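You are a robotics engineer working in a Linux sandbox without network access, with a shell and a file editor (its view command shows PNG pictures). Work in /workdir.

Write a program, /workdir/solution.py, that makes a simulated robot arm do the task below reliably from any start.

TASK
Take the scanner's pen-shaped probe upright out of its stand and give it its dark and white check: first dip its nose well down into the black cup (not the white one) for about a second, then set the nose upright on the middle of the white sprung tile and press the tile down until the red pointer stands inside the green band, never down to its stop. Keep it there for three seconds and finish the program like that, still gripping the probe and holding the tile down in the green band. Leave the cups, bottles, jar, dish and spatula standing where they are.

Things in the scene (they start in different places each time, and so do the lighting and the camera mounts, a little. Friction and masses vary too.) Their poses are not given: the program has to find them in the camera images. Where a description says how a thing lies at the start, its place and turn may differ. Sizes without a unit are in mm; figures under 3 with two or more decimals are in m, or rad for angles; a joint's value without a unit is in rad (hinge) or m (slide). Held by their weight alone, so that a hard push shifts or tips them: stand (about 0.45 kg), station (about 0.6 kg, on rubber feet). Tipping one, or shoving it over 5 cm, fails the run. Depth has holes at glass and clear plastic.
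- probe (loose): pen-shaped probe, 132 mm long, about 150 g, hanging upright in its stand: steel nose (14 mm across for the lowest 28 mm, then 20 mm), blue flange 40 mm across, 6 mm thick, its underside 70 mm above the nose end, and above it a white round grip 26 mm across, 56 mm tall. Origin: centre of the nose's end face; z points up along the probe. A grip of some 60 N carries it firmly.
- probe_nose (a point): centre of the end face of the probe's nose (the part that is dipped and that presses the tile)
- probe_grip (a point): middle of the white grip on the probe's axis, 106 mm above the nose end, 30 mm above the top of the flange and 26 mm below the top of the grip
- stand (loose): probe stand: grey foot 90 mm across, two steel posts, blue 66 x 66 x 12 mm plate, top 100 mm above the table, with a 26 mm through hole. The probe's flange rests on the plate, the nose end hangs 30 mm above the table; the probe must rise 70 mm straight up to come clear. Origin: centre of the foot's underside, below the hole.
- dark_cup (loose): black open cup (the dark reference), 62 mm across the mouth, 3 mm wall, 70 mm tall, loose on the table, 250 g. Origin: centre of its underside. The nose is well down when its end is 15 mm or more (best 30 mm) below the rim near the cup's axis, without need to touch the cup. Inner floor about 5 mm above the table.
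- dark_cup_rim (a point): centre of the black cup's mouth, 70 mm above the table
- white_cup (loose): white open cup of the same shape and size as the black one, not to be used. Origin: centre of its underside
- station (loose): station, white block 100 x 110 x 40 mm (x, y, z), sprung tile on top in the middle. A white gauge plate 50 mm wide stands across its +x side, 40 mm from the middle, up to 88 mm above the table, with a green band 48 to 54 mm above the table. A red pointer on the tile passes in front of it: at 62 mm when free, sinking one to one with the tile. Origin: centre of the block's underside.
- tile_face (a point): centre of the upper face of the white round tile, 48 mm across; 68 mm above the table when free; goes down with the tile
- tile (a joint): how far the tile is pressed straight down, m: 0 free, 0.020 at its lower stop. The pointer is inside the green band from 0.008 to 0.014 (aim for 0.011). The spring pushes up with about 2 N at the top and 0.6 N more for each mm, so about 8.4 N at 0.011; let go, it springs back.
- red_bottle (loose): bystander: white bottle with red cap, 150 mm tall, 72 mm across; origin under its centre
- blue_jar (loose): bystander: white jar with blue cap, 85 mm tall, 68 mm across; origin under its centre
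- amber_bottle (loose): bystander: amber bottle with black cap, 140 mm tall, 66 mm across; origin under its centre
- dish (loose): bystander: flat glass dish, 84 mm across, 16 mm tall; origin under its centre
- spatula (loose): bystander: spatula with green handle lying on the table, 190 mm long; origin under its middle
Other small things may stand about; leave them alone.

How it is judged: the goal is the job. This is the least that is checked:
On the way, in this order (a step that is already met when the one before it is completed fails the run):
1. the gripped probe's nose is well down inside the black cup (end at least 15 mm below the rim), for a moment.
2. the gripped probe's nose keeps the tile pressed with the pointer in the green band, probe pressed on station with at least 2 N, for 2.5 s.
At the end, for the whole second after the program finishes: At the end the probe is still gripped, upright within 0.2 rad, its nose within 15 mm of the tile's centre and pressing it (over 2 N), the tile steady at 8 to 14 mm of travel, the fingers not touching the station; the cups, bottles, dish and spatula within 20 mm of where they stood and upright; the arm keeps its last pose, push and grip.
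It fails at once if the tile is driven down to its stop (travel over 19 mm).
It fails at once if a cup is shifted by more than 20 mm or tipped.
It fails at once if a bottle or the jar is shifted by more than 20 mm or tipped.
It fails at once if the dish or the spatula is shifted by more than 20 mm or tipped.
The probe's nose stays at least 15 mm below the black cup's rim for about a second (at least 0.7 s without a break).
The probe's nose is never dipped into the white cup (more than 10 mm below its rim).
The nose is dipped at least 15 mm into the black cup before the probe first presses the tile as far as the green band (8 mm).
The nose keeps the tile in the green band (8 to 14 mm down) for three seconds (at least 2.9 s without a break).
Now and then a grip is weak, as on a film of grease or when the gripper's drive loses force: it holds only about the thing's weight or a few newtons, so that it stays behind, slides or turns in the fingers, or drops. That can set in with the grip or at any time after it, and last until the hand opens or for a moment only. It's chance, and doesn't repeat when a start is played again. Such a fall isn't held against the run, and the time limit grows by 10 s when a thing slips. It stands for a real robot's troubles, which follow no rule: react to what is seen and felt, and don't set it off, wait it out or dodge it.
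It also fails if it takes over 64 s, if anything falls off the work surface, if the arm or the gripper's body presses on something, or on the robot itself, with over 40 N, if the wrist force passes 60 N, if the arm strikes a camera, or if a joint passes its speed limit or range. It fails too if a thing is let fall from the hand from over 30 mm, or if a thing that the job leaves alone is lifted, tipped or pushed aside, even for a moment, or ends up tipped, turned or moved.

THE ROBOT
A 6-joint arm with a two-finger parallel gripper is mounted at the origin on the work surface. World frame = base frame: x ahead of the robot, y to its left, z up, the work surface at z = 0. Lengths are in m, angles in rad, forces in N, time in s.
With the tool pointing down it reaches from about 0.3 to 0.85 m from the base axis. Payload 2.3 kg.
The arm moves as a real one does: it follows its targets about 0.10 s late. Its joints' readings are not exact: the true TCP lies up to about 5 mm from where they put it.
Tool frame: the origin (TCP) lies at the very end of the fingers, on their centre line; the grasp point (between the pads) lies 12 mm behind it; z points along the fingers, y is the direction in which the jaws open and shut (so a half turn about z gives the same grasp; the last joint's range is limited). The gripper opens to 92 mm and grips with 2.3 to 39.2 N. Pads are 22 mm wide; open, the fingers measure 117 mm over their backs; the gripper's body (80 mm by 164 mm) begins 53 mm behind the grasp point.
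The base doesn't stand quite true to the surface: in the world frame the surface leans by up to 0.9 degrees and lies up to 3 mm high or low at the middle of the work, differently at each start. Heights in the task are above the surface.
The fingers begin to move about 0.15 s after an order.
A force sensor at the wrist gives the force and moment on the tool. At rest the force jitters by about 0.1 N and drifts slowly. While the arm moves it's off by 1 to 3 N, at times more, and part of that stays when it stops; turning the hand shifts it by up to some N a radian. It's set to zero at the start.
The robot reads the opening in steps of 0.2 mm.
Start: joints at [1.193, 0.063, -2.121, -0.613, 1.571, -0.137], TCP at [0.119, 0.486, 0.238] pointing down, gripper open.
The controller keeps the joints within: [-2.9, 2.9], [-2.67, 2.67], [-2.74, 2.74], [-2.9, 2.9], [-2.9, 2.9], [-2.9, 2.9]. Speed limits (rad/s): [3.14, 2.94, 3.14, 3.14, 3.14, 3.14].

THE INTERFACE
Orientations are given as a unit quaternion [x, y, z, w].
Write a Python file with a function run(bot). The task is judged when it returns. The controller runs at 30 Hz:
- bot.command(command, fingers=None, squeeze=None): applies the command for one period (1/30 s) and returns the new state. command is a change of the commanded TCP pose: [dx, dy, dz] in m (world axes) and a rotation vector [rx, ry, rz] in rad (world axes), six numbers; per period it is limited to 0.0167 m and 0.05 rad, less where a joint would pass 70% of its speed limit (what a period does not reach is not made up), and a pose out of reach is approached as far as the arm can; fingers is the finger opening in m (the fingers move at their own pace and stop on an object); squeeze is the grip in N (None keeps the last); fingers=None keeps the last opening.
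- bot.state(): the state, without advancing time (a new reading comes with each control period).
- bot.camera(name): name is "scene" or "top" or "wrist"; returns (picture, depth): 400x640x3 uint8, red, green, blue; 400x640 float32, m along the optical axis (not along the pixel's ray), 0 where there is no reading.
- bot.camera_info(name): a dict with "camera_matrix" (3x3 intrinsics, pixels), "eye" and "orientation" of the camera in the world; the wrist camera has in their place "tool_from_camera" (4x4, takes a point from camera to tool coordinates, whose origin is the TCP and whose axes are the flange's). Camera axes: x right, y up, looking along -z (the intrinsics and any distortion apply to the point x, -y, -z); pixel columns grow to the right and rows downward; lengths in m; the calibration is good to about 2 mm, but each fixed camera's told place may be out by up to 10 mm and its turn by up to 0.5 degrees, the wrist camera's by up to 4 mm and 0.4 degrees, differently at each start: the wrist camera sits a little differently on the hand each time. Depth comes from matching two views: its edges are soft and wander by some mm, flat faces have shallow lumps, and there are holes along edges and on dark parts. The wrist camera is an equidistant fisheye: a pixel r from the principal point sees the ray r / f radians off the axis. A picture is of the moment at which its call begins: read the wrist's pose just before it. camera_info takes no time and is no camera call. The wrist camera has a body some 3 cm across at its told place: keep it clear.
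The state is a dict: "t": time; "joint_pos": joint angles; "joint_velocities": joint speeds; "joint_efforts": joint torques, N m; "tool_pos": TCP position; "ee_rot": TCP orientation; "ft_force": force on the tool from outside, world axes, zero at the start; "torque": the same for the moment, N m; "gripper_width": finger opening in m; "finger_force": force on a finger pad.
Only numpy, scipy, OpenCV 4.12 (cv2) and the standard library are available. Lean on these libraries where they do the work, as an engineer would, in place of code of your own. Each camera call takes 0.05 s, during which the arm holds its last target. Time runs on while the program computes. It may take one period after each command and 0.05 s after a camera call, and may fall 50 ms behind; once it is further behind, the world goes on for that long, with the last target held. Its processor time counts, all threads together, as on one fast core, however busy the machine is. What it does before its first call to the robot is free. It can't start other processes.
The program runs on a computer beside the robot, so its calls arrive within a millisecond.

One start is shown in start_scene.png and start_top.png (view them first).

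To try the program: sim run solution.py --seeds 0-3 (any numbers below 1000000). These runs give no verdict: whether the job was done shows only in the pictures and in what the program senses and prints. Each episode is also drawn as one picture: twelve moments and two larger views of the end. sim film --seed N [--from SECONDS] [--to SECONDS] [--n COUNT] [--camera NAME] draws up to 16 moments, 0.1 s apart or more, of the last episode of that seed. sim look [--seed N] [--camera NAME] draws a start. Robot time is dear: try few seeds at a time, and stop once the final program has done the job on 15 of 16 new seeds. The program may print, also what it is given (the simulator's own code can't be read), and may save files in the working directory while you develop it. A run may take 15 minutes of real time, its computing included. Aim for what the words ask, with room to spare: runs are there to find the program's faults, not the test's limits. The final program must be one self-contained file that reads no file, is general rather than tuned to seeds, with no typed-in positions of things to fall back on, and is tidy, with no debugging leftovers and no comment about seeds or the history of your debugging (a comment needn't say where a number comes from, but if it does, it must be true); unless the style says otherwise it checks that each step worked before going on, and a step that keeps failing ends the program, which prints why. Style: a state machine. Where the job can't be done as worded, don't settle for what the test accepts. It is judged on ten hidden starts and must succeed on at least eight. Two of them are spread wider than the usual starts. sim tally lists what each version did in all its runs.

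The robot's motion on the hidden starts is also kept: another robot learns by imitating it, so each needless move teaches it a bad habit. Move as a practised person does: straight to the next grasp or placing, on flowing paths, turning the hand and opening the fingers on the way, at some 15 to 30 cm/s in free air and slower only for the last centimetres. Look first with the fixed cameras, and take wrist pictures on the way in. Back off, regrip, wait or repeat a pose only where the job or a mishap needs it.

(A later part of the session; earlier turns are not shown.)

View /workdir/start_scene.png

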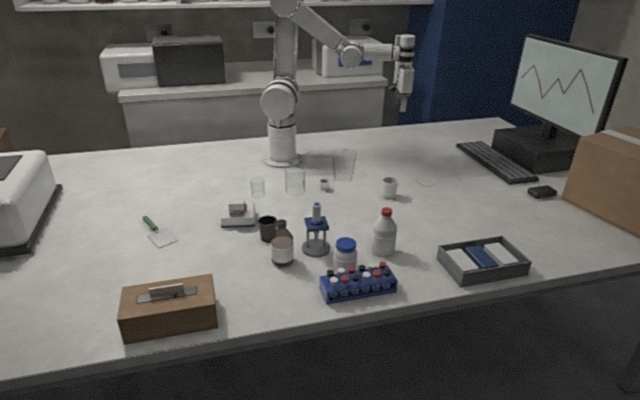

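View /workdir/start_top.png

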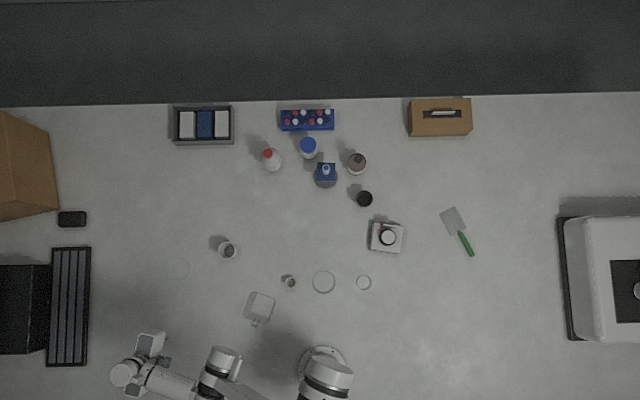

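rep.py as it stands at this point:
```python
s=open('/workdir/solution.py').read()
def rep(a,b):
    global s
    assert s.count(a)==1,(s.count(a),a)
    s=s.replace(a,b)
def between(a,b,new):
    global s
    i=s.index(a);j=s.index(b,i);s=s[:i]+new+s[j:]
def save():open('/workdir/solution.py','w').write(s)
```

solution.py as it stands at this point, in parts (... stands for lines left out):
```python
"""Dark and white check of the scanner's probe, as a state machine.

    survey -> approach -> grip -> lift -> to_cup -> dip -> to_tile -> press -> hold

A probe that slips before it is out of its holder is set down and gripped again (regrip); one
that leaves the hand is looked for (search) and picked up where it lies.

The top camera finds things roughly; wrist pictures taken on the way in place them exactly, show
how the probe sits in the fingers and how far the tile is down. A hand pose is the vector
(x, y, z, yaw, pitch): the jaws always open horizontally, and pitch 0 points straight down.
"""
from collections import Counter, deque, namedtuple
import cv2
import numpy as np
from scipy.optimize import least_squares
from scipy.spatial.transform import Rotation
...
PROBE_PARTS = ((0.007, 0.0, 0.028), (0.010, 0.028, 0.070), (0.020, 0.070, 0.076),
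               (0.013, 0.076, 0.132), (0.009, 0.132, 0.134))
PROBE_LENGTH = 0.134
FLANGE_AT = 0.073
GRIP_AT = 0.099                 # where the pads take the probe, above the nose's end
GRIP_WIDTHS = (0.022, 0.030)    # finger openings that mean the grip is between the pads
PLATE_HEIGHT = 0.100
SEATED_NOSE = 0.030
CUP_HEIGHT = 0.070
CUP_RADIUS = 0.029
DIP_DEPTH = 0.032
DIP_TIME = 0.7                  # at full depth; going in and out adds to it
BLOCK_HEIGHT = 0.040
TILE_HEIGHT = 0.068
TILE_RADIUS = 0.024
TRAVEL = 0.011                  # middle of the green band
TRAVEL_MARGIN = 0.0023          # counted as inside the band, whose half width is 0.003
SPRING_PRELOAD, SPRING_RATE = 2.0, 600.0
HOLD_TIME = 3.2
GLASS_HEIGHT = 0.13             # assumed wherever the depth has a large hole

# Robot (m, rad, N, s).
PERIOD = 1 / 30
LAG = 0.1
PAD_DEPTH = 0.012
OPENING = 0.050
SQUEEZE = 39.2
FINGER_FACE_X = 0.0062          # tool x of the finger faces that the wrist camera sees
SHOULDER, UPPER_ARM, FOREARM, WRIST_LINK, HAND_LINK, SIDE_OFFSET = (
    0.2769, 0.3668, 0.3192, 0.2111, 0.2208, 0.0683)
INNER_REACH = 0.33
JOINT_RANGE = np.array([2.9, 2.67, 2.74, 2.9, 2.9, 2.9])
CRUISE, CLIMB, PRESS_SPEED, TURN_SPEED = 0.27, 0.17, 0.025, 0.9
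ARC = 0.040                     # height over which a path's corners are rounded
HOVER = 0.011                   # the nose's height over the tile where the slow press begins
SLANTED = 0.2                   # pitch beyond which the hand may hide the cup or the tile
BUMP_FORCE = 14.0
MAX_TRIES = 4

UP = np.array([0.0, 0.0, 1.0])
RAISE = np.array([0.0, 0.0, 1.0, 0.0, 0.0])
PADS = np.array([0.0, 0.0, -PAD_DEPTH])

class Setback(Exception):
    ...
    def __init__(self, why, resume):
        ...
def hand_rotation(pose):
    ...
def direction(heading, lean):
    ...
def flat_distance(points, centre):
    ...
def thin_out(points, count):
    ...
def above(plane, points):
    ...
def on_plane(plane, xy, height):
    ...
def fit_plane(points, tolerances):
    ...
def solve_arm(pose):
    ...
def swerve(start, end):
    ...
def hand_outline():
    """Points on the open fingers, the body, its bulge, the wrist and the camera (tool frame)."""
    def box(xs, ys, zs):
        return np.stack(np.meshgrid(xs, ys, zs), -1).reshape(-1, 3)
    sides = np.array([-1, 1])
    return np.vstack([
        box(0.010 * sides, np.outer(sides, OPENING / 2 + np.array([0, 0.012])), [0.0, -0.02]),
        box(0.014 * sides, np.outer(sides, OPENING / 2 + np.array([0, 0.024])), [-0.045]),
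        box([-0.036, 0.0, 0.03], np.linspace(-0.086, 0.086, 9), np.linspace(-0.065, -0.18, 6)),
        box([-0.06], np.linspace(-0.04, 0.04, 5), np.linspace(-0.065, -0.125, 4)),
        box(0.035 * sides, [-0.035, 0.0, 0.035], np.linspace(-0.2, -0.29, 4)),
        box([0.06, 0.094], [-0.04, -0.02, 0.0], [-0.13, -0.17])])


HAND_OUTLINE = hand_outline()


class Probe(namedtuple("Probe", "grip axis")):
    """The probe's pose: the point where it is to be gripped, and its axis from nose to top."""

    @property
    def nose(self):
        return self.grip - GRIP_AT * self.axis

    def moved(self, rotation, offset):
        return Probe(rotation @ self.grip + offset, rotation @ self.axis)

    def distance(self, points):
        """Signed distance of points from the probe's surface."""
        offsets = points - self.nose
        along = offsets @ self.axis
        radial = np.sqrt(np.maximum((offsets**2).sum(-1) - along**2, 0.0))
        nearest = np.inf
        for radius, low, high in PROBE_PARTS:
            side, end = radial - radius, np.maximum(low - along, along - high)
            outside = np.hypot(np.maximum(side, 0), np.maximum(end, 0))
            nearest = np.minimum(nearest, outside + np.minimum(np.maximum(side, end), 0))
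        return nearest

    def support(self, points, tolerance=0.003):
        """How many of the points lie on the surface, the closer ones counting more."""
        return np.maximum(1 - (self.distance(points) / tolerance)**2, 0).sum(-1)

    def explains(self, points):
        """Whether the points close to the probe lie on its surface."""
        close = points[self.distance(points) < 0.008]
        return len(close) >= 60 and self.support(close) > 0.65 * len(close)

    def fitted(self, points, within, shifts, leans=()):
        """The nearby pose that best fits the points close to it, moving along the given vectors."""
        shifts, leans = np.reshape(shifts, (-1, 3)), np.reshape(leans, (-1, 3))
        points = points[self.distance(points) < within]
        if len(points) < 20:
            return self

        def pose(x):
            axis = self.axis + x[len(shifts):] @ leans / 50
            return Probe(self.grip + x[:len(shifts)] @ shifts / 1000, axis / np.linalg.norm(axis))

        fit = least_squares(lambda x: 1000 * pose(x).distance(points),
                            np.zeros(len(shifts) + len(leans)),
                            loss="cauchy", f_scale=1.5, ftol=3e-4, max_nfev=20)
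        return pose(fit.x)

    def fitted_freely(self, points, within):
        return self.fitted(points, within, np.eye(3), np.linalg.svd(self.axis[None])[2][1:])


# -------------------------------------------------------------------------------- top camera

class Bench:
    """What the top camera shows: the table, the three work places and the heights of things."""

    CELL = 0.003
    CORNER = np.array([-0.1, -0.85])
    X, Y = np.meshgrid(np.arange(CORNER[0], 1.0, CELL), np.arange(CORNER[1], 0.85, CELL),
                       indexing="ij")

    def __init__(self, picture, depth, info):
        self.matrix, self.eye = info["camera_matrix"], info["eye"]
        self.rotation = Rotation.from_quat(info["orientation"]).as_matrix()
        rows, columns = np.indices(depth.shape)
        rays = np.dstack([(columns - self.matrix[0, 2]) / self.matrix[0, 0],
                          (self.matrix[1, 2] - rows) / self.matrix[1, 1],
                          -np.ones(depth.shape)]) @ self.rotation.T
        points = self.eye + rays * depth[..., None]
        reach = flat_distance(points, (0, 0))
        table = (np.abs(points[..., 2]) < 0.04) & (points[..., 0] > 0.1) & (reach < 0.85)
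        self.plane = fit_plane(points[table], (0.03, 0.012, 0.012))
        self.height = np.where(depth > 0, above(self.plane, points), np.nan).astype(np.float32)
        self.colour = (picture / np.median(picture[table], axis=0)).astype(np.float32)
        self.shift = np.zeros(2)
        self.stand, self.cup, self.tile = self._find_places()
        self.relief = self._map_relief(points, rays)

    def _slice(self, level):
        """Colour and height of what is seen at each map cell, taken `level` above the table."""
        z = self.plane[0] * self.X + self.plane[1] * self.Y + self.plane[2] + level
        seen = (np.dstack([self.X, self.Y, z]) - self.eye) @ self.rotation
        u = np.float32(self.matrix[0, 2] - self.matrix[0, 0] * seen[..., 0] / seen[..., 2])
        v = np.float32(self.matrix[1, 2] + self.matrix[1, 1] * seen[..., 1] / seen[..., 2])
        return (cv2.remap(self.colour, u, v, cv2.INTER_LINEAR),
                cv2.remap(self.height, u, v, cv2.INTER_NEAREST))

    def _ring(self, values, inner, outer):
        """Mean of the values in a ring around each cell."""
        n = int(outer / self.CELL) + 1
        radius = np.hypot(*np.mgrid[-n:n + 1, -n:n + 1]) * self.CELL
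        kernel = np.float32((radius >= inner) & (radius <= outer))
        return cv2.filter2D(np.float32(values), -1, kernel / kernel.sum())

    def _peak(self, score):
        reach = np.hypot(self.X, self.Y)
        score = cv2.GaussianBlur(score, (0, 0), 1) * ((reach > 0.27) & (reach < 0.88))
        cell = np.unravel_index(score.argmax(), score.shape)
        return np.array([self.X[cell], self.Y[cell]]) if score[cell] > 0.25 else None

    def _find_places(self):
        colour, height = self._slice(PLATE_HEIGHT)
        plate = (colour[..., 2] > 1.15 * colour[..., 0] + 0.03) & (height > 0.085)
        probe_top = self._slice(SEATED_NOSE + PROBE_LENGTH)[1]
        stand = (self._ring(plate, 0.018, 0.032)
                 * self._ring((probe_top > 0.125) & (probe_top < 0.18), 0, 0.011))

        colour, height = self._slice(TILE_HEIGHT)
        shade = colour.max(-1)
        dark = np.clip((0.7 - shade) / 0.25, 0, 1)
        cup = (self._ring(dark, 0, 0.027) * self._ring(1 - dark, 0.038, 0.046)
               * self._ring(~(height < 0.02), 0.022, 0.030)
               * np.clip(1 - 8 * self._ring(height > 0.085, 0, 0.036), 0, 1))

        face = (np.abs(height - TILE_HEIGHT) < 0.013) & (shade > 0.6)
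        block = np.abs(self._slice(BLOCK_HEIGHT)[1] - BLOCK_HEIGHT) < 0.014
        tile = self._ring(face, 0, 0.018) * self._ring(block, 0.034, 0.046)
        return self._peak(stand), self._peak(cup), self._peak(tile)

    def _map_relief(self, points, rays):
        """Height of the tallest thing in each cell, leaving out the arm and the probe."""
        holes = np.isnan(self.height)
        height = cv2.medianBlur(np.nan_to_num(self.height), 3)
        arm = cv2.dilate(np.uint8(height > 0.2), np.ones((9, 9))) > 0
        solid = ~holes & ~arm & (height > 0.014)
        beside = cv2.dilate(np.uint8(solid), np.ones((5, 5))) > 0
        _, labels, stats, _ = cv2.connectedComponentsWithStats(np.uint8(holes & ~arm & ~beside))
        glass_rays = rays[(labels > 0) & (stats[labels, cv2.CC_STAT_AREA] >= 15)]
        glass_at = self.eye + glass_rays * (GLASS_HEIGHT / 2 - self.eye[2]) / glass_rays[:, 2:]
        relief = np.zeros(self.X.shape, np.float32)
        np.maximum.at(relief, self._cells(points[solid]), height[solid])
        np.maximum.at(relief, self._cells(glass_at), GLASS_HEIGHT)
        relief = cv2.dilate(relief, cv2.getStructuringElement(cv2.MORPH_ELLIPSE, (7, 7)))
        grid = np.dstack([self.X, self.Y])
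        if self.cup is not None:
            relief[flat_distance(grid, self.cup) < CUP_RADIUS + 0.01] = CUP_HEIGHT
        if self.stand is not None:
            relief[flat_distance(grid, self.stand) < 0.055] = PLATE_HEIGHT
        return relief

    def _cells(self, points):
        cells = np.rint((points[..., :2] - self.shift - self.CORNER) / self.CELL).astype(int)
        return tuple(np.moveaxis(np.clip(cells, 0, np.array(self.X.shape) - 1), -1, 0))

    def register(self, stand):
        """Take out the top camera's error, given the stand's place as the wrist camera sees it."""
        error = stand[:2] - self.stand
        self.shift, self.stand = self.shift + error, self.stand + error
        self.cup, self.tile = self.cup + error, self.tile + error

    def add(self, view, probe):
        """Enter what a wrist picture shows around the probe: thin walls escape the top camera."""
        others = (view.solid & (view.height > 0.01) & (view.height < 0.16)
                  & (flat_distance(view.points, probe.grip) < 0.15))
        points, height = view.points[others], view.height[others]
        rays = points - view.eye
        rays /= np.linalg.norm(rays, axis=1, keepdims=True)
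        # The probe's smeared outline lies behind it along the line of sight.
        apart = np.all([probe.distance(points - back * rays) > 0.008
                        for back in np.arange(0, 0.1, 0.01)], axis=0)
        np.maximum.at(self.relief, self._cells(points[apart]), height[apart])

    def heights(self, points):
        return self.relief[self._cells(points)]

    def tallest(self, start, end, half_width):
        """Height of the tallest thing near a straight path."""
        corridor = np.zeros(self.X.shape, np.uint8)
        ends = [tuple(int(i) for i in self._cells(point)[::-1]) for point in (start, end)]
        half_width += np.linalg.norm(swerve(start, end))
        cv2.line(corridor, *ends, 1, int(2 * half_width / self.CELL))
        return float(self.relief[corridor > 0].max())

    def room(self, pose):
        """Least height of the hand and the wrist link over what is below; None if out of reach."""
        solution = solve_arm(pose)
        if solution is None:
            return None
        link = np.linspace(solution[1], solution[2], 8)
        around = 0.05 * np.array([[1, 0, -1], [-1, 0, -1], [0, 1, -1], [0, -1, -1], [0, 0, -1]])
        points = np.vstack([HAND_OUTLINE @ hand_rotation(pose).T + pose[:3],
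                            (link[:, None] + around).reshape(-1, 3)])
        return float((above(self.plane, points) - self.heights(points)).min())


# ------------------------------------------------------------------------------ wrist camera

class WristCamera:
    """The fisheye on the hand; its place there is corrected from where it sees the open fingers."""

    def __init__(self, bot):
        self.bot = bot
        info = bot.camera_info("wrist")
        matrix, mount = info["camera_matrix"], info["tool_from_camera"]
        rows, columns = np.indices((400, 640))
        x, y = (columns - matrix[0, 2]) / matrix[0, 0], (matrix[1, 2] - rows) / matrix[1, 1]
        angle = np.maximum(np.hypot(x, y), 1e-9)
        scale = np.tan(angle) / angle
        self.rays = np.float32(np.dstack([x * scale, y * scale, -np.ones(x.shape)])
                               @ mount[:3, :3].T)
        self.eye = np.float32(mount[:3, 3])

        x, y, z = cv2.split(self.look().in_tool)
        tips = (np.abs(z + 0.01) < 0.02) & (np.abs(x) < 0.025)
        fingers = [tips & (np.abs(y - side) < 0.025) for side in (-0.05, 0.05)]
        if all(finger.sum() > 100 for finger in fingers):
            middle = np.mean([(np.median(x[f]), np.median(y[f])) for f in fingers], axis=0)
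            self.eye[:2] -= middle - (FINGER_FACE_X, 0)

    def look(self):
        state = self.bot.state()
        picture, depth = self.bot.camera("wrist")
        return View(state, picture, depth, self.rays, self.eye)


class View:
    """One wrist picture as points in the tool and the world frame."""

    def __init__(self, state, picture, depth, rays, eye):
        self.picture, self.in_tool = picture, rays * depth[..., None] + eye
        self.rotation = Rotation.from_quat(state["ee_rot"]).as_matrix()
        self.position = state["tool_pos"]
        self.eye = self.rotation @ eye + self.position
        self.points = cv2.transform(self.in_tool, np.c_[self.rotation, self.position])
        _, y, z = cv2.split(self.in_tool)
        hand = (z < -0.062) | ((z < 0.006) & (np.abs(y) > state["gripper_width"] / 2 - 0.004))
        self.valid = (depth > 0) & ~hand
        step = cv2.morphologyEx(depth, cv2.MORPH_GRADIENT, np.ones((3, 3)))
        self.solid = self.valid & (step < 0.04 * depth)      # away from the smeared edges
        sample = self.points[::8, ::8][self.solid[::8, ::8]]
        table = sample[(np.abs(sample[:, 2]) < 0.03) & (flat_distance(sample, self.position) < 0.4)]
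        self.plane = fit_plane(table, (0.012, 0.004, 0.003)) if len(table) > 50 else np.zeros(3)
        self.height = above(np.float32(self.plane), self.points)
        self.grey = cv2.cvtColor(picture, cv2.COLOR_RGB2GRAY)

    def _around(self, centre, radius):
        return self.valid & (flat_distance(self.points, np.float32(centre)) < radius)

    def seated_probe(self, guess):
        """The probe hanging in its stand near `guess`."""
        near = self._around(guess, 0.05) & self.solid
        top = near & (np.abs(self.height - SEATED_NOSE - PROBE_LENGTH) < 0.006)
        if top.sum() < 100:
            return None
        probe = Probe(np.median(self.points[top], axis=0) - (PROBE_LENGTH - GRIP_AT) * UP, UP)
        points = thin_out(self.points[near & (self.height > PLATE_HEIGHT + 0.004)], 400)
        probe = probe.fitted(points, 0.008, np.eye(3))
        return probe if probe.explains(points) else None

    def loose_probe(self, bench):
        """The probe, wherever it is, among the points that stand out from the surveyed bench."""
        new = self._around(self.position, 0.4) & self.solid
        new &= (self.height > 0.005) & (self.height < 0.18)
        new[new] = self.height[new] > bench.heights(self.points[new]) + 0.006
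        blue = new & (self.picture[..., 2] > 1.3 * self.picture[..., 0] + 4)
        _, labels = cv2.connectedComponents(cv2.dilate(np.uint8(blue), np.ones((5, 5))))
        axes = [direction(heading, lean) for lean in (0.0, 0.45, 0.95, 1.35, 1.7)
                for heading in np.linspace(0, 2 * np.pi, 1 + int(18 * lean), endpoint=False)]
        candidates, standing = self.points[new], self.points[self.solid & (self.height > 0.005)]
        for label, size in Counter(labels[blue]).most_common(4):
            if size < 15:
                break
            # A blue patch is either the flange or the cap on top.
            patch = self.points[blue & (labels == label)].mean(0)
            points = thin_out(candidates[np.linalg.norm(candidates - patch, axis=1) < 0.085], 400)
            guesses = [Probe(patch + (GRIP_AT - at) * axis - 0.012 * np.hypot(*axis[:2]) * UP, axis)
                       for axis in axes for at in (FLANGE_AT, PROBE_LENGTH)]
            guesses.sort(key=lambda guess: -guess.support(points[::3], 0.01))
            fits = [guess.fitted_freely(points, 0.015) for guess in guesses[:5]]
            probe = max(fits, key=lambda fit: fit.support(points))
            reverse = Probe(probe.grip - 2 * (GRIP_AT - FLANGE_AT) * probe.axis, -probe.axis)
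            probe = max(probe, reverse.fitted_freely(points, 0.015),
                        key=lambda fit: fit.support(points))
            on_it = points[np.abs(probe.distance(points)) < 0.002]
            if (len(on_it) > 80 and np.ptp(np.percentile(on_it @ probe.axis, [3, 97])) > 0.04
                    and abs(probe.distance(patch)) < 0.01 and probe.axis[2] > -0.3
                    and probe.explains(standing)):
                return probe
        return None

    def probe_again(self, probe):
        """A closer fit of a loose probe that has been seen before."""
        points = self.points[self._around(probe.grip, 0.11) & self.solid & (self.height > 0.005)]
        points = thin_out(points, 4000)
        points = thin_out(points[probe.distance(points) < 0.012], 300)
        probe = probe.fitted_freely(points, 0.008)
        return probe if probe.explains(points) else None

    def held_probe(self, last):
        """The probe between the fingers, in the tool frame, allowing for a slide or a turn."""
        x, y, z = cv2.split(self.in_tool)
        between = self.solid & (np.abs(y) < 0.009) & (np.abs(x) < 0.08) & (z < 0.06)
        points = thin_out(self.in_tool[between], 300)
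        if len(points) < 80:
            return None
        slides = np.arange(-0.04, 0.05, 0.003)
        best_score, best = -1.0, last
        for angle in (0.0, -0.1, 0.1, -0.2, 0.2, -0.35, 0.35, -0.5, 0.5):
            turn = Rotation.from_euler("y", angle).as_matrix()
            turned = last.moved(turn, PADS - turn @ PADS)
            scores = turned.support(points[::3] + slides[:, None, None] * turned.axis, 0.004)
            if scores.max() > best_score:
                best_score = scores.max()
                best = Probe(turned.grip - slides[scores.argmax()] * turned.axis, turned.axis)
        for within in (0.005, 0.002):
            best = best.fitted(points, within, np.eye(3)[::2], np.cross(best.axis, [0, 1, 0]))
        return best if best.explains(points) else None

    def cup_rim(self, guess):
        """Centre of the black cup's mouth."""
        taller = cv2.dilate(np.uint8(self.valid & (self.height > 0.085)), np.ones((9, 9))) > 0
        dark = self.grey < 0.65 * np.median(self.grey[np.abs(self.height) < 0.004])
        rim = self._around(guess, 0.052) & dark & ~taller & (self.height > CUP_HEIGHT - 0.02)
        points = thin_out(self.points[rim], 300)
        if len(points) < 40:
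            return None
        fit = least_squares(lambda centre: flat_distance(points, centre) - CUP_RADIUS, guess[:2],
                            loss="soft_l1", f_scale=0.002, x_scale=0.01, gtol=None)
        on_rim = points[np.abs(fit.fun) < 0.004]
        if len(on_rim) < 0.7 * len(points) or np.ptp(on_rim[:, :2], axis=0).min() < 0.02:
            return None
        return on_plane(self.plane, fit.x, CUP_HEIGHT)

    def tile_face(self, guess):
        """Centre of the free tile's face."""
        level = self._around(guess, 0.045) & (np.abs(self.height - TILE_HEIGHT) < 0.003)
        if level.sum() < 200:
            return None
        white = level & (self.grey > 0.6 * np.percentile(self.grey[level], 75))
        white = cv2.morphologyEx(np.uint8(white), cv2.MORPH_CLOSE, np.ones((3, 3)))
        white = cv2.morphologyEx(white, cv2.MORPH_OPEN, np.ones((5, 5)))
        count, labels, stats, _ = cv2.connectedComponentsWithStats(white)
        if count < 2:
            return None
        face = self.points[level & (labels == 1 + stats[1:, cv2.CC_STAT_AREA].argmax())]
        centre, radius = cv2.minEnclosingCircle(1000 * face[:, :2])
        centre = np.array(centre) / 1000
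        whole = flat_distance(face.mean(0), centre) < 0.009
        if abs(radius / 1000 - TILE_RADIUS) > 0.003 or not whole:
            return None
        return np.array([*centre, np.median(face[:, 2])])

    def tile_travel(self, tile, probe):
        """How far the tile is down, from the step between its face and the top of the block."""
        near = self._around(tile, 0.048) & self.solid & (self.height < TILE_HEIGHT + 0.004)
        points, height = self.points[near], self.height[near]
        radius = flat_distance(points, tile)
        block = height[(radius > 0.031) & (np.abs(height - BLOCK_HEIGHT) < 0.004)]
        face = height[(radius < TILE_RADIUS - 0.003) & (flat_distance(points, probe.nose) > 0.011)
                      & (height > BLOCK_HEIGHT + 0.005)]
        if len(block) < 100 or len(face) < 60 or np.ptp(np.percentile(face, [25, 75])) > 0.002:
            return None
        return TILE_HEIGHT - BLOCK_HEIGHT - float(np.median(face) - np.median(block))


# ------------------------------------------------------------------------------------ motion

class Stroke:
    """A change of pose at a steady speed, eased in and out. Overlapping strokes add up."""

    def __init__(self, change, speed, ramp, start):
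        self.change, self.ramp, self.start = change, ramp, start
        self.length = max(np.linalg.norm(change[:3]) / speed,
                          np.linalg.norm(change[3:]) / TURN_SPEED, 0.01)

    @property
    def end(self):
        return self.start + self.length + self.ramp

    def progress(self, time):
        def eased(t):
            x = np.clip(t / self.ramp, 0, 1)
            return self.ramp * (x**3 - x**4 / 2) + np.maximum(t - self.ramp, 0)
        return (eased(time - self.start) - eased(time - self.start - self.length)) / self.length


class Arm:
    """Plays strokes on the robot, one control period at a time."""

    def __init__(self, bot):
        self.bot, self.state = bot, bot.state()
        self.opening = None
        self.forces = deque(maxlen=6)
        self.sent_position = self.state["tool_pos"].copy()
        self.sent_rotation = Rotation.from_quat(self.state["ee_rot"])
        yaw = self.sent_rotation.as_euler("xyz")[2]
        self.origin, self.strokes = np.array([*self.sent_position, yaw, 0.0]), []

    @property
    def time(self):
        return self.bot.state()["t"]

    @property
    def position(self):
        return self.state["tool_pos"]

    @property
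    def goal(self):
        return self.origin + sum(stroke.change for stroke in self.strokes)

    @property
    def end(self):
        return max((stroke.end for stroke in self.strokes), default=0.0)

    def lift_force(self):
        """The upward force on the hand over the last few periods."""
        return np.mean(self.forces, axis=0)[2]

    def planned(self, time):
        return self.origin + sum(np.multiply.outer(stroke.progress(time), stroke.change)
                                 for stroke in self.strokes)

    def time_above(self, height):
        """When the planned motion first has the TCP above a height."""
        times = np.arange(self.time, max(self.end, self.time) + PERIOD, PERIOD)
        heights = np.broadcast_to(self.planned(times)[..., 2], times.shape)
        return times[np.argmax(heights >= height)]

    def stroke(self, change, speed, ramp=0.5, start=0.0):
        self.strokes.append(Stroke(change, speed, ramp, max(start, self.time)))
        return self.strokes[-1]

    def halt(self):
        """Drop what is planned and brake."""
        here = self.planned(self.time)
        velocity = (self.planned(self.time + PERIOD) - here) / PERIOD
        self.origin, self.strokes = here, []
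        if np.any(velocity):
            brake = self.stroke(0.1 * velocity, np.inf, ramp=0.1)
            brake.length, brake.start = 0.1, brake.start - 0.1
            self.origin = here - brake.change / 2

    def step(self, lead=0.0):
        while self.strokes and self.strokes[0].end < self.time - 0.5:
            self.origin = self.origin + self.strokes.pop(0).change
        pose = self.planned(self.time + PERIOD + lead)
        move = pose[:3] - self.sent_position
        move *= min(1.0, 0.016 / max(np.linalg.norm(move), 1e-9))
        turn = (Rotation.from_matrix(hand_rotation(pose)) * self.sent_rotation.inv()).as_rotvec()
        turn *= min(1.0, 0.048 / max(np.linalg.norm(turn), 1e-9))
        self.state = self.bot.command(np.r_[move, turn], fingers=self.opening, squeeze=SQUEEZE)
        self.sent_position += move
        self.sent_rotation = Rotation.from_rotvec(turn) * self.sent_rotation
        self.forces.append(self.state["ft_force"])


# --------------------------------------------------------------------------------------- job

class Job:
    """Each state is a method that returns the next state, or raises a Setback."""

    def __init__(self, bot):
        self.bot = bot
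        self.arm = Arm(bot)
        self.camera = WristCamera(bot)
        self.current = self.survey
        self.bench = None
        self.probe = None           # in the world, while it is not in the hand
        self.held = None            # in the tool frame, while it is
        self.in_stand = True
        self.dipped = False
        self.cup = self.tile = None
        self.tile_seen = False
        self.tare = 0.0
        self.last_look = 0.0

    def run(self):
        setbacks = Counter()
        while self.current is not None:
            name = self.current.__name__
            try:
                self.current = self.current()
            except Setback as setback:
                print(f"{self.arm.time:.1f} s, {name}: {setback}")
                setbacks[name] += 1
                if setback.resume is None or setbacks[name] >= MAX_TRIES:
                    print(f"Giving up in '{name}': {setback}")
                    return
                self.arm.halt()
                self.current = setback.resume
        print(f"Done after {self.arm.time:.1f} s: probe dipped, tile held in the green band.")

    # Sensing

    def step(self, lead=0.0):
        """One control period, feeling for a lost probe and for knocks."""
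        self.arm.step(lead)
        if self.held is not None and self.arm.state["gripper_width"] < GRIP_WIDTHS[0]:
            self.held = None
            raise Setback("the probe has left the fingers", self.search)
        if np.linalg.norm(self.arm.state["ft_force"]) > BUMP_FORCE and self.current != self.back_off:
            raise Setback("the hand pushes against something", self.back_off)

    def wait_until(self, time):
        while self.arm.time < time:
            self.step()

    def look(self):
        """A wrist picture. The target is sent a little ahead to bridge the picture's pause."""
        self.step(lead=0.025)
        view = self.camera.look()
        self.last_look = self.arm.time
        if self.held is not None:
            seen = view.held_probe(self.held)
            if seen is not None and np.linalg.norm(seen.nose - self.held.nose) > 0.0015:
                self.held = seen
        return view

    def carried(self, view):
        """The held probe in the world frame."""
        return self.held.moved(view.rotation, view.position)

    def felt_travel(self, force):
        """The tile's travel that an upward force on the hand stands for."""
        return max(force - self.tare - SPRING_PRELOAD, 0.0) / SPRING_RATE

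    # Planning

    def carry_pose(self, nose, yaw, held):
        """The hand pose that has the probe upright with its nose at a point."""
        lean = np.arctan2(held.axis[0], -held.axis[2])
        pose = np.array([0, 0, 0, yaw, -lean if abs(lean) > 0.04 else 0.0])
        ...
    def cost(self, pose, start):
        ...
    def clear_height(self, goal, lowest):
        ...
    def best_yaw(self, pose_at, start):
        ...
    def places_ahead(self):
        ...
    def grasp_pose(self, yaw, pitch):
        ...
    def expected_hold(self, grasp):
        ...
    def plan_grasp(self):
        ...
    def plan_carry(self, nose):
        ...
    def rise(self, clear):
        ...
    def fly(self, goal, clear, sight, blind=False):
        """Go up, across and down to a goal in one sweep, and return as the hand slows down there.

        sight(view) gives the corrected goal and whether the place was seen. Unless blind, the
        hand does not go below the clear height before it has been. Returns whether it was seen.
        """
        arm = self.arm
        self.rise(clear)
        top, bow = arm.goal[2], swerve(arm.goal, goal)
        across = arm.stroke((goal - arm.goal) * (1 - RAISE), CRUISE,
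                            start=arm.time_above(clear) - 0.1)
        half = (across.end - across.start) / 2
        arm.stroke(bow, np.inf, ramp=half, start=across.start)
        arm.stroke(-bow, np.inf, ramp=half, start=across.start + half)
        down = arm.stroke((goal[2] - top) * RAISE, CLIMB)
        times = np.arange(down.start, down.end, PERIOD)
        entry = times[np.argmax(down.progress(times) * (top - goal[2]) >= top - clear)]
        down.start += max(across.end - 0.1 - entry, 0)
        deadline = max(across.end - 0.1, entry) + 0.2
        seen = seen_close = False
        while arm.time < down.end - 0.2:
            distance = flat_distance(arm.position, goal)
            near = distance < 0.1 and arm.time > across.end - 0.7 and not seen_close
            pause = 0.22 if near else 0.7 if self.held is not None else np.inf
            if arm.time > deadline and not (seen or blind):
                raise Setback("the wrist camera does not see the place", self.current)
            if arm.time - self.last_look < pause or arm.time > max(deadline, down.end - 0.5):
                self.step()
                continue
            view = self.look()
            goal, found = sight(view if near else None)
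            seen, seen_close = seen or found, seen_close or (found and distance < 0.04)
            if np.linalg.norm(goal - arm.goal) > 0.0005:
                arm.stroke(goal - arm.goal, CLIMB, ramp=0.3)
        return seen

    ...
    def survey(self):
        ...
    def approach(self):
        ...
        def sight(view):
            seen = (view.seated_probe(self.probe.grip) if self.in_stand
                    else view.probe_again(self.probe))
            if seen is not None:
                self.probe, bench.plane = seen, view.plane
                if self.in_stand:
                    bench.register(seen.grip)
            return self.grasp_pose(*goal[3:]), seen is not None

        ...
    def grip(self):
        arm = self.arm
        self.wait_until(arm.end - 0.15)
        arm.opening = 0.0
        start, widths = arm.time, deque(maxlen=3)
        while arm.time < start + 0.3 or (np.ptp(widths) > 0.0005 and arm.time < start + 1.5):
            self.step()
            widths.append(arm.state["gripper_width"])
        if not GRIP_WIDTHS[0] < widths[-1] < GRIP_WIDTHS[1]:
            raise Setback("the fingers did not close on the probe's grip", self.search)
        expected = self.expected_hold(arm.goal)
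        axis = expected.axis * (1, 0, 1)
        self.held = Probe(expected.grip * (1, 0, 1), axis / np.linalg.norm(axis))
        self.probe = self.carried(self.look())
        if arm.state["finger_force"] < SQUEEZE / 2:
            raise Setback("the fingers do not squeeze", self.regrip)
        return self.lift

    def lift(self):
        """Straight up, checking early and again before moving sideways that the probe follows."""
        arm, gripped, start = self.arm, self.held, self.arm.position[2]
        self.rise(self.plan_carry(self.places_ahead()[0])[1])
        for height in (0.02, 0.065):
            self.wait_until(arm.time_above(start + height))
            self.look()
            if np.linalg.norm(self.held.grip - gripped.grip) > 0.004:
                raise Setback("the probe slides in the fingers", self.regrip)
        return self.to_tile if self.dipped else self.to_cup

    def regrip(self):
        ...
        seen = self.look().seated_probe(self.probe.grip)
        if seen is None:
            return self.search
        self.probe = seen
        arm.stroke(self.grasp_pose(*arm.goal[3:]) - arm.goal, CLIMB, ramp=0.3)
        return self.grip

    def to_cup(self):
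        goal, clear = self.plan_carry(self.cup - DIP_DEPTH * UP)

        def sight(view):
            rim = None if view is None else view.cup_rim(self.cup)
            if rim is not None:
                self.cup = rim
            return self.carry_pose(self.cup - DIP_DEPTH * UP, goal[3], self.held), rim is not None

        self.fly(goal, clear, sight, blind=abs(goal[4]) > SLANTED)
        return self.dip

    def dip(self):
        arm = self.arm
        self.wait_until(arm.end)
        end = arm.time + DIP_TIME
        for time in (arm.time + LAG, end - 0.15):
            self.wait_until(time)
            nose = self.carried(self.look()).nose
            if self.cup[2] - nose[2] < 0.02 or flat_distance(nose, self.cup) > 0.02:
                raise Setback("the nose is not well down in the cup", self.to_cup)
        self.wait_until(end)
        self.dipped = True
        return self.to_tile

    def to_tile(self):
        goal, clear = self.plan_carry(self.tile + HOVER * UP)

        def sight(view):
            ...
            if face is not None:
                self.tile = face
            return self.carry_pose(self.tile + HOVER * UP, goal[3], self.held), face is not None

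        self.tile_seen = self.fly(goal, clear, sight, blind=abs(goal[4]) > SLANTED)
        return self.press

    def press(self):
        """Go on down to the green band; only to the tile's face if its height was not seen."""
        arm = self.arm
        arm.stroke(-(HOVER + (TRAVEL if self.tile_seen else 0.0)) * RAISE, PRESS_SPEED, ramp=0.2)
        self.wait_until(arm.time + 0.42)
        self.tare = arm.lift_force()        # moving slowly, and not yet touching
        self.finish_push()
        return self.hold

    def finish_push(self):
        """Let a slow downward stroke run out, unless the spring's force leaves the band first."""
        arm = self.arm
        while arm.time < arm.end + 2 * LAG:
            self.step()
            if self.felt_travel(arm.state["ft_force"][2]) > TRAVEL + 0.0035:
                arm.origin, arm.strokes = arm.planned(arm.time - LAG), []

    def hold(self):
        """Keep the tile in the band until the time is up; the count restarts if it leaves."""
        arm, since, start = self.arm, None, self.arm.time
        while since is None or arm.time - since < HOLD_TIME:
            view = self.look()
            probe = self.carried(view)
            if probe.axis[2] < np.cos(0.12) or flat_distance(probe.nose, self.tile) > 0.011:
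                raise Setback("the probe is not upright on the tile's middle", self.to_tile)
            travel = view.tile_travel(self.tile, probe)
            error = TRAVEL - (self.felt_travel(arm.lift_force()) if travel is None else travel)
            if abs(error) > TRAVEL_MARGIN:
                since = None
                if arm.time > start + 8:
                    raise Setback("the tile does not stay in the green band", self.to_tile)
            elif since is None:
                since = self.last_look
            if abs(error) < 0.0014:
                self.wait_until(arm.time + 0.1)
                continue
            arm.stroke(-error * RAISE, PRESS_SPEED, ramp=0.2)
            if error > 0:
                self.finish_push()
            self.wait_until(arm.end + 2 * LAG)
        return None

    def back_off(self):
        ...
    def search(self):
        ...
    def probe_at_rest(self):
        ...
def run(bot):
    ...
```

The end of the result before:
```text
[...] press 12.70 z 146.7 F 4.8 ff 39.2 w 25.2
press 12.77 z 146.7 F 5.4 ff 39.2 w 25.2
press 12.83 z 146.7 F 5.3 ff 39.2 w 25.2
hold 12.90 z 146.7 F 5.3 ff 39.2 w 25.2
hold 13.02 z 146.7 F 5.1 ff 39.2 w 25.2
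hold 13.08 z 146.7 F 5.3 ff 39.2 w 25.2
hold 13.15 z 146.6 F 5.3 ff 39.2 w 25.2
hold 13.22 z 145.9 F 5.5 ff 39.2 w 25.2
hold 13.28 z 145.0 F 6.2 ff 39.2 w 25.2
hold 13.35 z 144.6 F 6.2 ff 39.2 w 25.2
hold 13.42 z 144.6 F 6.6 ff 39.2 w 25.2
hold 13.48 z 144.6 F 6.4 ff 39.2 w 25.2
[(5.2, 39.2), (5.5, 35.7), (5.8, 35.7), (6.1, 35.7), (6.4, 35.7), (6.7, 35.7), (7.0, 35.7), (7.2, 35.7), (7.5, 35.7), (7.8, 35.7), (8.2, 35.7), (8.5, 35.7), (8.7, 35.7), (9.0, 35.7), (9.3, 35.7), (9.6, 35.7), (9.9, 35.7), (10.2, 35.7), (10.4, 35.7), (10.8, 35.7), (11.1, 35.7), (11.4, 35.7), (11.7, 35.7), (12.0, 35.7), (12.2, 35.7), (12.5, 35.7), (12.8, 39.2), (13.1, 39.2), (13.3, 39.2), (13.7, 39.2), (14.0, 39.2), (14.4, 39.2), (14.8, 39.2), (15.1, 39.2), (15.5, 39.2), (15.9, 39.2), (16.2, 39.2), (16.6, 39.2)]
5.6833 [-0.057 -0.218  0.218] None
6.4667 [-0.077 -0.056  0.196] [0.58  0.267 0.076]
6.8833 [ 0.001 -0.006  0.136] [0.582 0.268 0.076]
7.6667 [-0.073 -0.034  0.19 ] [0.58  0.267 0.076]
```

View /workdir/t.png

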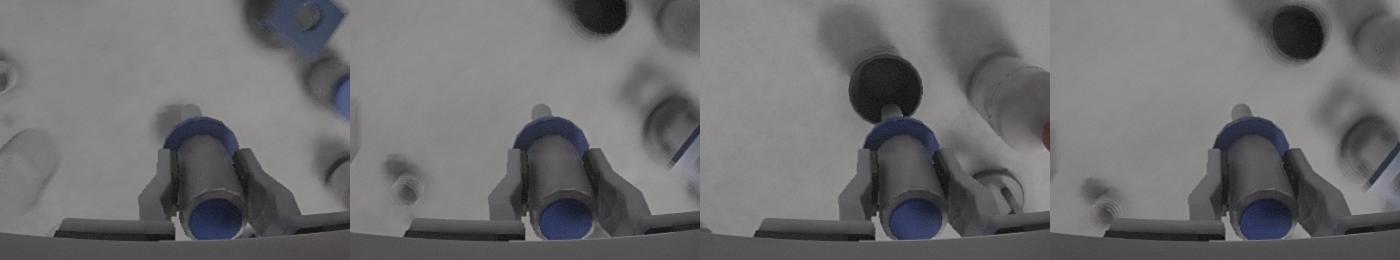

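```bash
cd /workdir; python - <<'E'
from rep import *
rep("CUP_RADIUS = 0.029\n","CUP_RADIUS = 0.029\nCUP_FLOOR = 0.005\n")
rep('''        self.in_stand = True
''','''        self.gripped = None         # in the tool frame, as it was when the fingers closed
        self.in_stand = True
''')
rep('''    def felt_travel(''','''    def squeeze_lost(self):
        return self.arm.state["finger_force"] < 0.95 * SQUEEZE

    def grip_failing(self):
        return self.squeeze_lost() or np.linalg.norm(self.held.grip - self.gripped.grip) > 0.004

    def felt_travel(''')
between("        while arm.time < down.end - 0.2:","            view = self.look()",'''        while arm.time < down.end - 0.2:
            if arm.time > deadline and not (seen or blind):
                raise Setback("the wrist camera does not see the place", self.current)
            distance = flat_distance(arm.position, goal)
            near = distance < 0.1 and across.end - 0.7 < arm.time < deadline and not seen_close
            if near or (self.held is not None and self.grip_failing()):
                pause = 0.22
            else:
                pause = 0.7 if self.held is not None and arm.time < deadline else np.inf
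            if arm.time - self.last_look < pause:
                self.step()
                continue
''')
rep('''        if arm.state["finger_force"] < SQUEEZE / 2:
            raise Setback("the fingers do not squeeze", self.regrip)
''','''        self.gripped = self.held
        if self.squeeze_lost():
            raise Setback("the grip is weak", self.regrip)
''')
between("        arm, gripped, start = self.arm","    def to_cup(self):",'''        arm, start = self.arm, self.arm.position[2]
        self.rise(self.plan_carry(self.places_ahead()[0])[1])
        for height in (0.02, 0.065):
            time = arm.time_above(start + height)
            while arm.time < time and not self.squeeze_lost():
                self.step()
            self.look()
            if self.grip_failing():
                raise Setback("the grip is weak", self.regrip)
        return self.to_tile if self.dipped else self.to_cup

    def regrip(self):
        """Set the probe down at self.probe, open the fingers, and move them to a fresh grip."""
        arm = self.arm
        self.wait_until(arm.end + LAG)
        lifted = self.carried(self.look()).grip[2] - self.probe.grip[2]
        if lifted > 0.002:
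            if self.in_stand:
                seat = self.carry_pose(self.probe.nose, arm.goal[3], self.held)
                arm.stroke((seat - arm.goal) * (1 - RAISE), CLIMB, ramp=0.15)
            quick = arm.stroke(-max(lifted - 0.005, 0.0) * RAISE, CLIMB, ramp=0.4)
            arm.stroke(-min(lifted + 0.002, 0.007) * RAISE, PRESS_SPEED, 0.2, quick.end - 0.1)
            self.wait_until(quick.end)
            self.push_until(SET_DOWN_FORCE)
        self.held, arm.opening = None, OPENING
        self.wait_until(arm.time + 0.3)
        seen = self.find_again(self.look())
        if seen is None or seen.axis @ self.probe.axis < np.cos(0.1):
            return self.search
        self.probe = seen
        arm.stroke(self.grasp_pose(*arm.goal[3:]) - arm.goal, CLIMB, ramp=0.3)
        return self.grip

''')
rep('''            seen = (view.seated_probe(self.probe.grip) if self.in_stand
                    else view.probe_again(self.probe))
''','''            seen = self.find_again(view)
''')
rep('''    def squeeze_lost(self):''','''    def find_again(self, view):
        """The probe outside the hand, near where it is believed to be."""
        return view.seated_probe(self.probe.grip) if self.in_stand else view.probe_again(self.probe)

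    def squeeze_lost(self):''')
rep('''        self.dipped = True
        return self.to_tile
''','''        self.dipped = True
        if self.grip_failing():
            floor = np.r_[nose[:2], self.cup[2] - CUP_HEIGHT + CUP_FLOOR]
            self.probe, self.in_stand = Probe(floor + GRIP_AT * UP, UP), False
            raise Setback("the grip is weak", self.regrip)
        return self.to_tile
''')
between("    def press(self):","    def hold(self):",'''    def press(self):
        """Go on down to the green band, or only to the tile's face if the distance is in doubt."""
        arm = self.arm
        sure = self.tile_seen and not self.grip_failing()
        arm.stroke(-(HOVER + (TRAVEL if sure else 0.0)) * RAISE, PRESS_SPEED, ramp=0.2)
        self.wait_until(arm.time + 0.42)
        self.tare = min(arm.lift_force(), 0.0)      # the probe's weight, before the nose touches
        self.push_until(self.tare + BAND_END_FORCE)
        return self.hold

''')
rep("                self.finish_push()","                self.push_until(self.tare + BAND_END_FORCE)")
rep('''    # States
''','''    def push_until(self, force):
        """Let a slow downward stroke run out, or stop it once the upward force passes a limit."""
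        arm = self.arm
        while arm.time < arm.end + 2 * LAG:
            self.step()
            if arm.state["ft_force"][2] > force:
                arm.origin, arm.strokes = arm.planned(arm.time - LAG), []

    # States
''')
between("    def felt_travel(","    # Planning",'''    def felt_travel(self):
        """The tile's travel that the upward force on the hand stands for."""
        return max(self.arm.lift_force() - self.tare - SPRING_PRELOAD, 0.0) / SPRING_RATE

''')
rep("self.felt_travel(arm.lift_force())","self.felt_travel()")
rep("HOLD_TIME = 3.2","BAND_END_FORCE = SPRING_PRELOAD + SPRING_RATE * 0.014\nHOLD_TIME = 3.2")
rep("BUMP_FORCE = 14.0","SET_DOWN_FORCE = 2.0\nBUMP_FORCE = 14.0")
rep("if arm.time > start + 8:","if arm.time > start + 12:")
rep("A probe that slips before it is out of its holder is set down and gripped again (regrip); one\nthat leaves the hand is looked for (search) and picked up where it lies.",
"If the grip proves weak while the probe is in the stand or the cup, it is set down there and\ngripped again (regrip). A probe that leaves the hand is looked for (search) and picked up where\nit lies; after a knock the hand gets clear first (back_off).")
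save()
E
echo '{"state":"to_cup","after":0.5,"for":100,"squeeze":2.3}' > cfg.json; sim run h.py --seeds 22-23 2>&1 | grep -v -E "drawn|printed"
echo '{"state":"to_tile","after":1.0,"for":0.3,"fingers":0.034}' > cfg.json; sim run h.py --seeds 24-27 2>&1 | grep -v -E "drawn|printed"
```

```text
seed 22: ran (19.37 s, 0.14 s of it while the program computed)
  peaks (forces smoothed over 0.04 s; joint_speed as a share of its limit): {'wrist_N': 6.25, 'joint_speed': 0.34}
    inject 5.14
    7.1 s, dip: the grip is weak
    Done after 18.1 s: probe dipped, tile held in the green band.
    approach@0.3 grip@3.3 lift@3.9 to_cup@4.7 dip@6.3 regrip@7.2 grip@8.6 lift@9.3 to_tile@10.1 press@13.3 hold@14.6
    travel 9.5/7.1N 10.7/7.7N 10.7/7.9N 10.7/7.9N 10.7/7.9N 10.7/7.9N 10.6/7.9N off 0.9 mm lean 0.005
    held 3.8:(0,-12,0.00) 5.4:(0,-10,0.01) 9.3:(0,-12,0.00) minF 2.2991059720516205
    62_17
seed 23: ran (20.55 s, 0.13 s of it while the program computed)
  peaks (forces smoothed over 0.04 s; joint_speed as a share of its limit): {'wrist_N': 9.3, 'joint_speed': 0.24}
    inject 5.55
    7.8 s, dip: the grip is weak
    10.1 s, lift: the grip is weak
    Done after 19.2 s: probe dipped, tile held in the green band.
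    approach@0.3 grip@3.7 lift@4.3 to_cup@5.1 dip@7.0 regrip@7.8 grip@9.3 lift@10.0 regrip@10.1 grip@10.8 lift@11.6 to_tile@12.3 press@14.6 hold@15.9
    travel 10.7/7.9N 10.7/7.9N 10.7/7.8N 10.8/7.9N 10.8/7.9N 10.8/7.8N 10.7/7.8N off 1.3 mm lean 0.026
    held 4.3:(0,-12,0.00) 4.8:(-0,-11,0.01) 9.9:(0,-12,0.01) 11.5:(0,-12,0.01) 11.6:(-1,-12,0.03) minF 2.2946254536509514
    50_-11
2 run
seed 24: ran (13.57 s, 0.4 s of it while the program computed)
  peaks (forces smoothed over 0.04 s; joint_speed as a share of its limit): {'wrist_N': 2.6, 'joint_speed': 0.27}
    inject 10.15
    10.8 s, to_tile: the probe has left the fingers
    12.3 s, approach: there is no room or reach to grip the probe where it is
    Giving up in 'approach': there is no room or reach to grip the probe where it is
    approach@0.3 grip@4.0 lift@4.6 to_cup@5.3 dip@8.3 to_tile@9.2 search@10.8
    held 4.5:(0,-12,0.00) 4.6:(-0,-10,-0.02) 6.9:(-0,-11,-0.01) 10.4:(-0,-5,-0.01) minF 0.0
    42_-25
seed 25: ran (11.67 s, 0.4 s of it while the program computed)
  peaks (forces smoothed over 0.04 s; joint_speed as a share of its limit): {'wrist_N': 2.53, 'joint_speed': 0.23}
    inject 8.27
    8.9 s, to_tile: the probe has left the fingers
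    10.4 s, approach: there is no room or reach to grip the probe where it is
    Giving up in 'approach': there is no room or reach to grip the probe where it is
    approach@0.3 grip@3.6 lift@4.2 to_cup@4.9 dip@6.4 to_tile@7.3 search@8.9
    held 4.1:(-0,-12,0.00) 8.6:(0,-6,0.01) minF 0.0
    55_-1
seed 26: ran (26.26 s, 0.36 s of it while the program computed)
  peaks (forces smoothed over 0.04 s; joint_speed as a share of its limit): {'wrist_N': 6.08, 'joint_speed': 0.68}
    inject 8.95
    9.6 s, to_tile: the probe has left the fingers
    18.9 s, hold: the probe is not upright on the tile's middle
    21.0 s, hold: the probe is not upright on the tile's middle
    22.9 s, hold: the probe is not upright on the tile's middle
    24.9 s, hold: the probe is not upright on the tile's middle
    Giving up in 'hold': the probe is not upright on the tile's middle
    approach@0.3 grip@3.6 lift@4.2 to_cup@4.9 dip@7.1 to_tile@8.0 search@9.6 approach@11.0 grip@12.9 lift@13.4 to_tile@14.2 press@17.6 hold@18.9 to_tile@19.0 press@20.1 hold@20.9 to_tile@21.0 press@22.0 hold@22.9 to_tile@23.0 press@24.0 hold@24.9
    held 4.1:(0,-12,0.00) 9.2:(1,-6,0.01) 13.4:(-1,-7,-1.00) minF 0.0
    52_-5
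seed 27: ran (25.69 s, 0.38 s of it while the program computed)
  peaks (forces smoothed over 0.04 s; joint_speed as a share of its limit): {'wrist_N': 7.49, 'joint_speed': 0.57}
    inject 10.03
    10.6 s, to_tile: the probe has left the fingers
    Done after 24.3 s: probe dipped, tile held in the green band.
    approach@0.3 grip@3.9 lift@4.5 to_cup@5.3 dip@8.2 to_tile@9.1 search@10.7 approach@12.2 grip@14.1 lift@14.8 to_tile@15.5 press@19.3 hold@20.2
    travel -/3.7N 11.9/8.8N 11.9/8.9N 12.0/8.9N 11.9/8.9N 12.1/8.8N 12.0/8.8N off 1.0 mm lean 0.004
    held 4.5:(0,-12,0.00) 10.3:(0,-6,-0.00) 14.7:(-2,-6,-0.98) 14.8:(-3,-7,-0.98) minF 0.0
    48_-16
4 run
```

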